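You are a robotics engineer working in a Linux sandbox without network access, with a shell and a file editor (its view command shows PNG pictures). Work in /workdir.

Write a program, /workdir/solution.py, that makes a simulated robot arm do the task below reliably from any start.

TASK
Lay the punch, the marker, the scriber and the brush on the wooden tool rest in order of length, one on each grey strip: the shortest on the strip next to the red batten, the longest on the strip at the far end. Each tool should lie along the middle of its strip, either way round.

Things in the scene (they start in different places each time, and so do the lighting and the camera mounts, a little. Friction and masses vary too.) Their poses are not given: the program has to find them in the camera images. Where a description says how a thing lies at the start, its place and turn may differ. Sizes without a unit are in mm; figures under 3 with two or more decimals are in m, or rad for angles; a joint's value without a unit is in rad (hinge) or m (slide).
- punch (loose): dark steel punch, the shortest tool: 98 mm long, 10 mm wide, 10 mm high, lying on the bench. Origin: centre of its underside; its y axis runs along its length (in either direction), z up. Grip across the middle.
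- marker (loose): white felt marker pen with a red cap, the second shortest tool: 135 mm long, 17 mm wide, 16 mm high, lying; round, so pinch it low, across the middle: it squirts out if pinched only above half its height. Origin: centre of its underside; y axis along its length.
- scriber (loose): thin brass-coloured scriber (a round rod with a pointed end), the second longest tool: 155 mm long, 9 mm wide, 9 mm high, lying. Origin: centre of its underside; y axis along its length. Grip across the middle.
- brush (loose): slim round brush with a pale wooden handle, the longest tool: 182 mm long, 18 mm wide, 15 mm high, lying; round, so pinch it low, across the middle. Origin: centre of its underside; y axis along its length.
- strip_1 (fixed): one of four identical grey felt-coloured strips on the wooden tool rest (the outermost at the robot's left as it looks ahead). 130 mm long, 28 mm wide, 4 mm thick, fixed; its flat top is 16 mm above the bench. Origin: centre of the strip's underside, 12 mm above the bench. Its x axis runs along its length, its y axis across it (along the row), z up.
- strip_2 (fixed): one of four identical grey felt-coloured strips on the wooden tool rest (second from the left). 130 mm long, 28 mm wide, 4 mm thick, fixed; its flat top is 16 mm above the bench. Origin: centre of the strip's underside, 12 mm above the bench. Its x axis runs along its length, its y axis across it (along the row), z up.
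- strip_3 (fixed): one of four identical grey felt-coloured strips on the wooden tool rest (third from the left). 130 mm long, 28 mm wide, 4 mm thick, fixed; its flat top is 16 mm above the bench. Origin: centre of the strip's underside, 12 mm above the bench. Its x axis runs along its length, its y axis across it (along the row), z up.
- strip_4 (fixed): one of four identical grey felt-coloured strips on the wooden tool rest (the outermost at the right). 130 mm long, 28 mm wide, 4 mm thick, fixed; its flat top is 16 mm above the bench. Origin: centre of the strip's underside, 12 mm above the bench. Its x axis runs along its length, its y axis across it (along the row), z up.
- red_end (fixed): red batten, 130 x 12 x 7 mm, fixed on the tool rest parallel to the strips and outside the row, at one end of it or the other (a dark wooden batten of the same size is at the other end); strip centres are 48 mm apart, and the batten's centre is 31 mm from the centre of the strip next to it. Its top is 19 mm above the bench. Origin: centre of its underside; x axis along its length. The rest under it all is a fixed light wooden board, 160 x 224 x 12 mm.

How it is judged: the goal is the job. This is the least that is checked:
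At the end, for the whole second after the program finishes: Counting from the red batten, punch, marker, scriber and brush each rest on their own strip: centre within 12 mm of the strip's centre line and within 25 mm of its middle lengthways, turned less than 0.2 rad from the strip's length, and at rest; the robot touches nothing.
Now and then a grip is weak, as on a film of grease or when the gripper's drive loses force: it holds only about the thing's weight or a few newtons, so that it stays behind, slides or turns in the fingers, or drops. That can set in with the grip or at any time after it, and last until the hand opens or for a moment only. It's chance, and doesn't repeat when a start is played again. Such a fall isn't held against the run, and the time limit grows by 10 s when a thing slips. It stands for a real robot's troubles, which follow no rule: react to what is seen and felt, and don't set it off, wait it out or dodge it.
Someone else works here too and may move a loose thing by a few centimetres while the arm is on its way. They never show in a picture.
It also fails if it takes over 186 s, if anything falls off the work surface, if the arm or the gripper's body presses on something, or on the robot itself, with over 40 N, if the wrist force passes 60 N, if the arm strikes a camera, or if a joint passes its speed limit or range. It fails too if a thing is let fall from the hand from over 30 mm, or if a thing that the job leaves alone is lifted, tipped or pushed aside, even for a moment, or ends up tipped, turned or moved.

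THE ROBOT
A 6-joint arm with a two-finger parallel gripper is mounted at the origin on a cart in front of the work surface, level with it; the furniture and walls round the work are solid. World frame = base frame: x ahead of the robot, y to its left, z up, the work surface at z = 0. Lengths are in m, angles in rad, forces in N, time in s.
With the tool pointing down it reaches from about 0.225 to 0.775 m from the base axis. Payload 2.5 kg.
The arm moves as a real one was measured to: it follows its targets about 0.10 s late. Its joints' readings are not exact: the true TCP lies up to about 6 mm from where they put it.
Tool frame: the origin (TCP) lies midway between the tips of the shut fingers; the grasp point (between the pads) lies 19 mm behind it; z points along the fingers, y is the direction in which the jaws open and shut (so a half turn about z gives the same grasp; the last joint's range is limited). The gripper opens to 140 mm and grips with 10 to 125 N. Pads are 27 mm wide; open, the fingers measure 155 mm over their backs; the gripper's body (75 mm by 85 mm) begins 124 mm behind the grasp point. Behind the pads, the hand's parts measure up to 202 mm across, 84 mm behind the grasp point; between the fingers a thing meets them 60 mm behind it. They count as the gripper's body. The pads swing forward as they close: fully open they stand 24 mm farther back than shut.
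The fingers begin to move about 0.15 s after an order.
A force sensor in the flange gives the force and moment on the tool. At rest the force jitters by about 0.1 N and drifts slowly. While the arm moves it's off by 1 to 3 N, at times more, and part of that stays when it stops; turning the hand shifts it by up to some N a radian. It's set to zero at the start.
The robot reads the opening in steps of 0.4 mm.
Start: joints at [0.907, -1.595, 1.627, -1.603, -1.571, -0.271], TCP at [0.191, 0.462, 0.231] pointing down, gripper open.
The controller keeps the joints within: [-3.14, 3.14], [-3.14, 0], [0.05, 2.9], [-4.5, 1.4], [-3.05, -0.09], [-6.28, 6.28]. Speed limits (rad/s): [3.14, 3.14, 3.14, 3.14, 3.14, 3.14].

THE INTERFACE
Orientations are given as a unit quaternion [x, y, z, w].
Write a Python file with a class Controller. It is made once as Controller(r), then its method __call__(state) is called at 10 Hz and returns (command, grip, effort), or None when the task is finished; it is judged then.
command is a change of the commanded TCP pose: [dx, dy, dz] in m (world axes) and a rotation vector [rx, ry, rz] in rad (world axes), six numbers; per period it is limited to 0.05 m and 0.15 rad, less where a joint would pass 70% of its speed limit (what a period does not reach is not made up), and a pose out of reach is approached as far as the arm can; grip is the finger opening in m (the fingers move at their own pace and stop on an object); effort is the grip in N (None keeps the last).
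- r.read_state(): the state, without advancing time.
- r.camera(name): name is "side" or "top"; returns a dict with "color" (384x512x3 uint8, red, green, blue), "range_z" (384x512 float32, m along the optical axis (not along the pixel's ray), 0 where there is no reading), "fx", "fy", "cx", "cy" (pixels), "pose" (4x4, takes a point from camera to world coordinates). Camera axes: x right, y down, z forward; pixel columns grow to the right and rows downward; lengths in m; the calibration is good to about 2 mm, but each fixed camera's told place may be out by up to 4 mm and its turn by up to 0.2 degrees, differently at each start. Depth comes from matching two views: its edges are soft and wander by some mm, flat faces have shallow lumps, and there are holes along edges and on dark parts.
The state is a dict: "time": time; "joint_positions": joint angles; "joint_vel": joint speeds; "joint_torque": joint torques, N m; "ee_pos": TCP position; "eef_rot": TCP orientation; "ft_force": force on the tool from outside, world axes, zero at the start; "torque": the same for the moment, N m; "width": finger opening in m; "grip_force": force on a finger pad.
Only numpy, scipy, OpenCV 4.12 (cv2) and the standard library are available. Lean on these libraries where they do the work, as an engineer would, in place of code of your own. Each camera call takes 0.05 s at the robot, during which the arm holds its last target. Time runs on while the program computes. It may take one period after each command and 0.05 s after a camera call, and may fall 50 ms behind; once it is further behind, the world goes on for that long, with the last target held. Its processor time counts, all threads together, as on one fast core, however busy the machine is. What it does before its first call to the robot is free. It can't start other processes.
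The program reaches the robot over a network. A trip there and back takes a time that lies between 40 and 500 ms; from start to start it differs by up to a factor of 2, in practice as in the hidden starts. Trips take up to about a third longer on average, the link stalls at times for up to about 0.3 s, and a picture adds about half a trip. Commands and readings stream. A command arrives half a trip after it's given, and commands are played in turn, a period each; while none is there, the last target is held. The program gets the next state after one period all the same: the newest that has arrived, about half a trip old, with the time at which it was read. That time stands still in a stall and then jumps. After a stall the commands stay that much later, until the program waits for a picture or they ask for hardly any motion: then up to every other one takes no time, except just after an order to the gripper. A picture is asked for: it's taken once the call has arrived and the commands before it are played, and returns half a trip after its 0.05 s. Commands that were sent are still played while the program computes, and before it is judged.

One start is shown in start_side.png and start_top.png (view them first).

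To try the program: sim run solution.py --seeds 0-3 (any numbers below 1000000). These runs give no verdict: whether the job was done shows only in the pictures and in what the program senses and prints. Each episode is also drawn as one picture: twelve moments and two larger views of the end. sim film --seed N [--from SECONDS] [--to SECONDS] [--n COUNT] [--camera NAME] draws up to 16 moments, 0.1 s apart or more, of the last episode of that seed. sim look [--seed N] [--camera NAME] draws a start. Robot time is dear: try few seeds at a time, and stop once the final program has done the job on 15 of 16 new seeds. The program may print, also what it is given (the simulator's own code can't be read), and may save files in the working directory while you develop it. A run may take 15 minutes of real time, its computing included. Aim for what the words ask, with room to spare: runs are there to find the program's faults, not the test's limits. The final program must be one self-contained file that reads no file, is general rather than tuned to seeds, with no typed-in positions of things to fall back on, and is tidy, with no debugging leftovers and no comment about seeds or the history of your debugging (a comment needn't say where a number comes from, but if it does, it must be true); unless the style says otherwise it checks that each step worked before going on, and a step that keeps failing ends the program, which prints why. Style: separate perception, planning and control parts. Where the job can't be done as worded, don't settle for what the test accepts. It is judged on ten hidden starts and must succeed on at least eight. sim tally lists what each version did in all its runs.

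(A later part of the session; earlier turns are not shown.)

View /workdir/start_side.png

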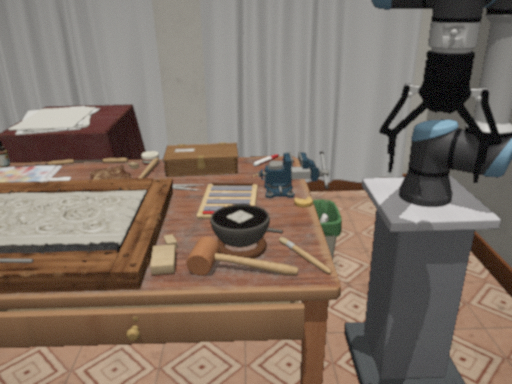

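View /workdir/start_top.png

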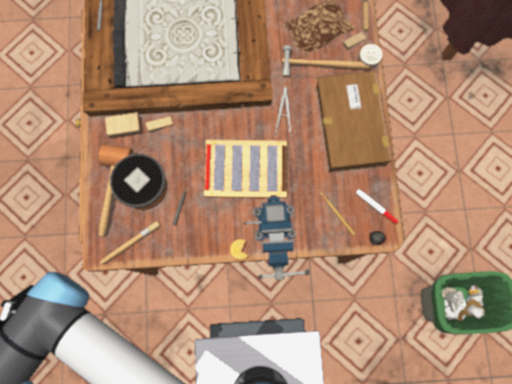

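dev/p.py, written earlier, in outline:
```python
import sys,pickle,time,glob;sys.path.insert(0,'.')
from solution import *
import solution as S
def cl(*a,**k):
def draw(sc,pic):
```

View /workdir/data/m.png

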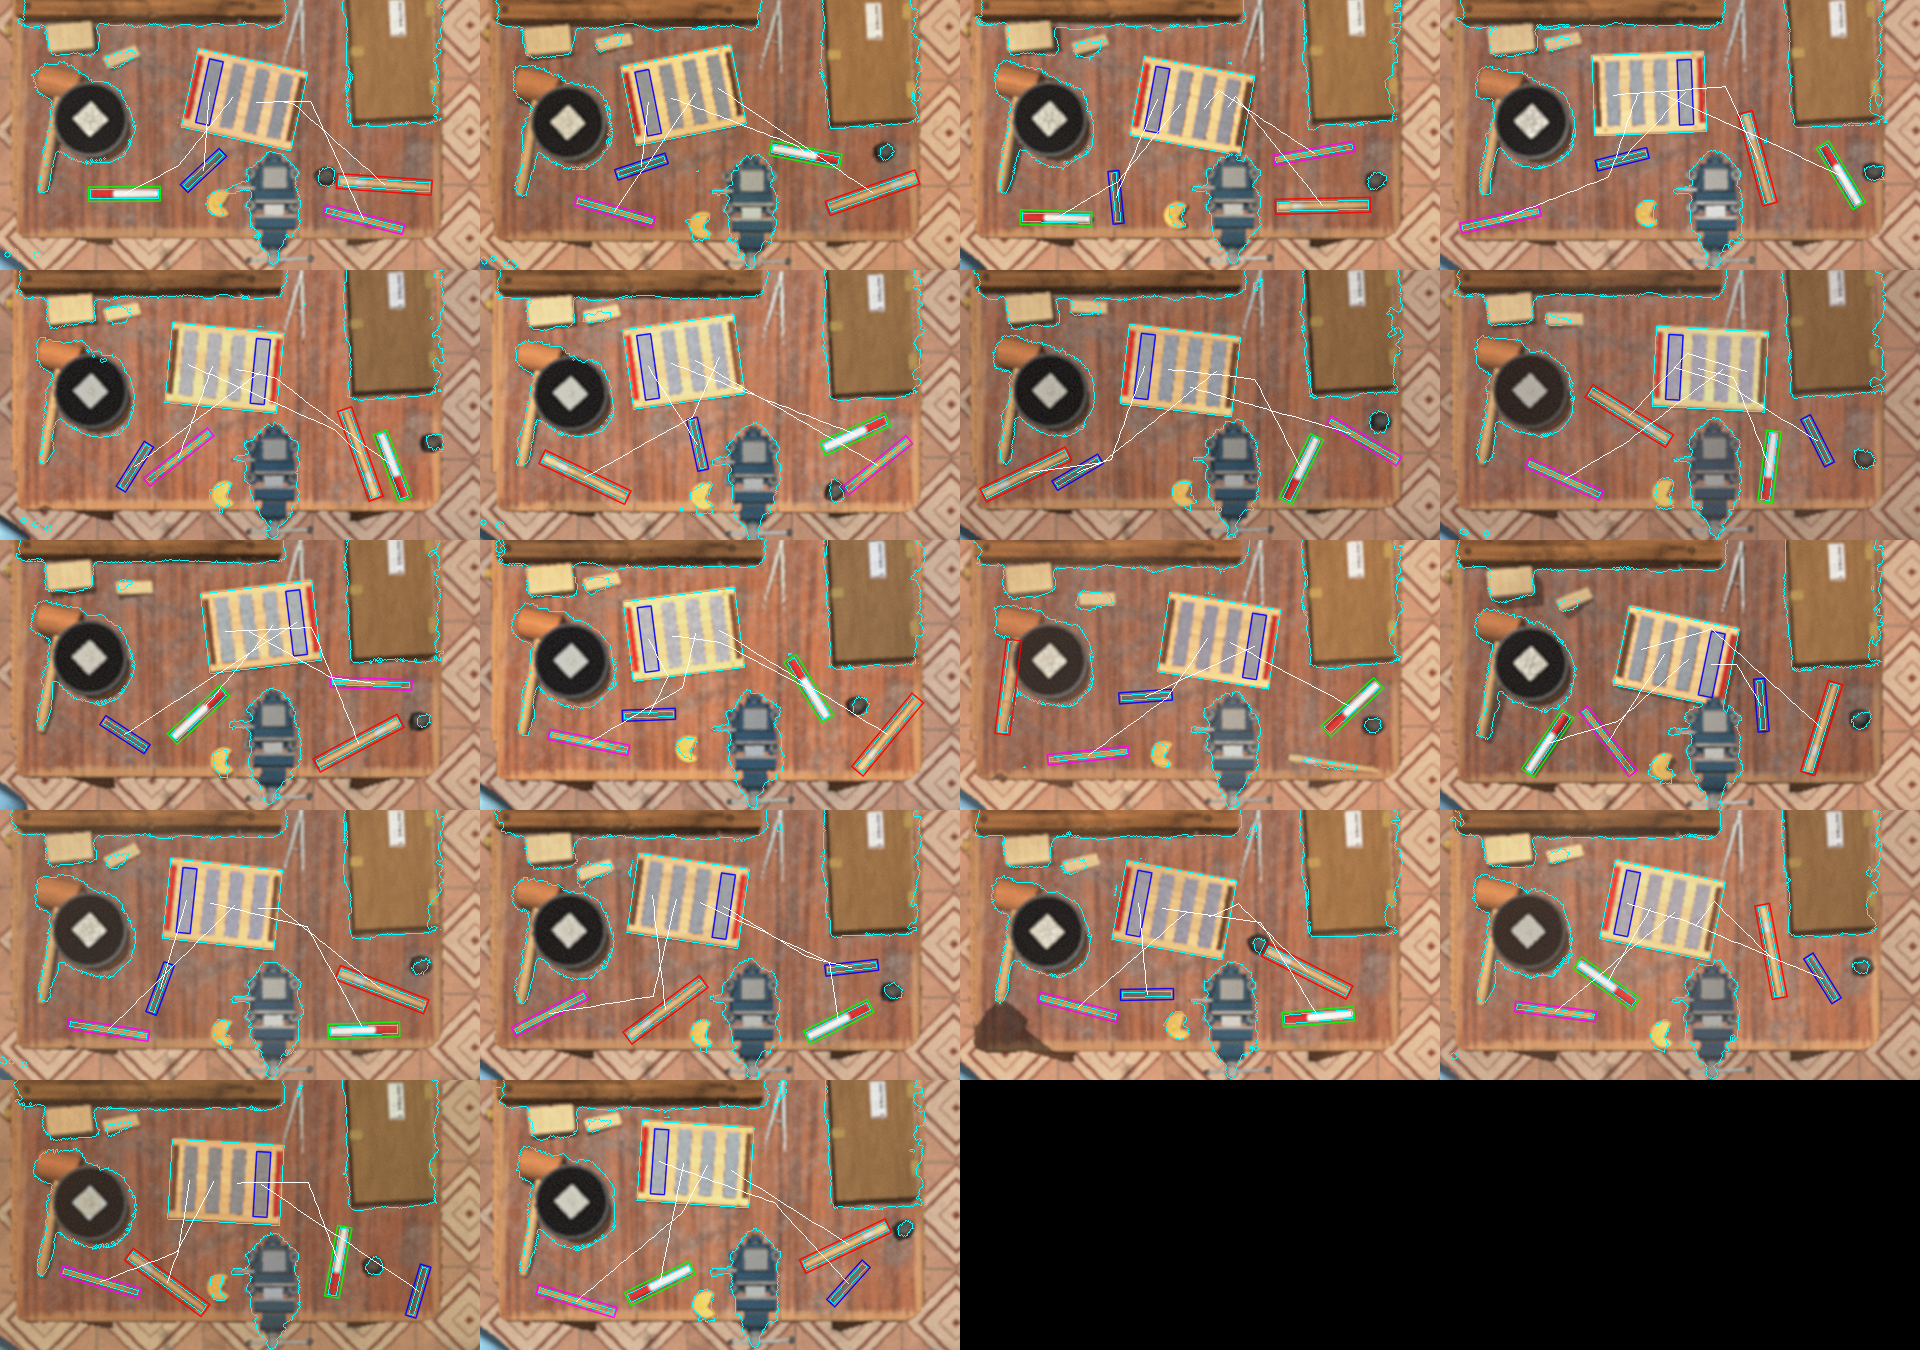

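```bash
cd /workdir; cat > dev/q.py <<'E'
import sys;sys.path.insert(0,'dev')
from p import *
import cProfile,pstats
d=pickle.load(open('data/cap5.pkl','rb'));pic=Picture(d['top'][0])
cProfile.run('sc=Scene(pic)','/tmp/pr');pstats.Stats('/tmp/pr').sort_stats('tottime').print_stats(6)
print([(t.name,p) for t,p in sc.poses.items()]);rec.clear();sc.update(Picture(d['top'][1]),np.array([.19,.46,.23]));print([(t.name,p) for t,p in sc.poses.items()]);print(rec)
d=pickle.load(open('data/cap10.pkl','rb'));pic=Picture(d['top'][0]);rec.clear();sc=Scene(pic);print(*rec[9:17],sep='\n')
im=pic.rectified(.007);pl=cv2.medianBlur(im,23);f=ToolFinder(colour_features(im),colour_features(pl),sc.bench,sc.light)
print(f.near(TOOLS[3],np.array([.372,-.27,1.4])))
cv2.imwrite('data/m.png',cv2.resize(np.hstack([im[...,::-1],pl[...,::-1],np.uint8((f.change*250+128).clip(0,255))*sc.bench[...,None]]),None,fx=1.8,fy=1.8))
E
OMP_NUM_THREADS=1 python3 dev/q.py
```

View /workdir/data/m.png

```text
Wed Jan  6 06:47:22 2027    /tmp/pr

         216780 function calls (216772 primitive calls) in 3.614 seconds

   Ordered by: internal time
   List reduced from 211 to 6 due to restriction <6>

   ncalls  tottime  percall  cumtime  percall filename:lineno(function)
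      180    2.472    0.014    2.472    0.014 {filter2D}
     6320    0.200    0.000    0.200    0.000 {warpAffine}
       42    0.157    0.004    0.157    0.004 {matchTemplate}
     8677    0.119    0.000    0.217    0.000 /workdir/solution.py:66(to_world)
     2080    0.101    0.000    0.548    0.000 /workdir/solution.py:327(score)
     6284    0.071    0.000    0.449    0.000 /workdir/solution.py:165(patch)


[('marker', array([ 0.491, -0.271,  1.996])), ('brush', array([0.405, 0.269, 4.269])), ('scriber', array([ 0.445, -0.336, -0.897])), ('punch', array([0.473, 0.044, 0.215]))]
[('marker', array([ 0.491, -0.271,  1.994])), ('brush', array([0.405, 0.269, 4.269])), ('scriber', array([ 0.429, -0.316,  2.244])), ('punch', array([0.47 , 0.044, 3.356]))]
[(array([ 0.491, -0.272,  1.994]), np.float64(0.961851954460144)), (array([ 0.471, -0.226,  5.124]), np.float64(0.49450257420539856)), (array([0.405, 0.27 , 4.269]), np.float64(0.9020377993583679)), (array([0.405, 0.27 , 7.405]), np.float64(0.5948314666748047)), (array([ 0.445, -0.336, -0.899]), np.float64(0.9197599291801453)), (array([ 0.428, -0.316,  2.244]), np.float64(0.9373906850814819)), (array([0.472, 0.044, 0.214]), np.float64(0.9348118901252747)), (array([0.47 , 0.044, 3.356]), np.float64(0.9350481033325195))]
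(array([ 0.478,  0.389, -0.153]), np.float64(0.5840730667114258))
(array([0.527, 0.383, 3.017]), np.float64(0.6807768940925598))
(array([ 0.479,  0.389, -0.153]), np.float64(0.584121823310852))
(array([0.527, 0.383, 3.015]), np.float64(0.6807000637054443))
(array([ 0.521,  0.384, -0.131]), np.float64(0.6135338544845581))
(array([0.527, 0.383, 3.017]), np.float64(0.6807324886322021))
(array([ 0.479,  0.389, -0.152]), np.float64(0.5841631293296814))
(array([0.526, 0.383, 3.017]), np.float64(0.6807597279548645))
(array([ 0.371, -0.268,  4.555]), np.float64(0.8660153150558472))
```

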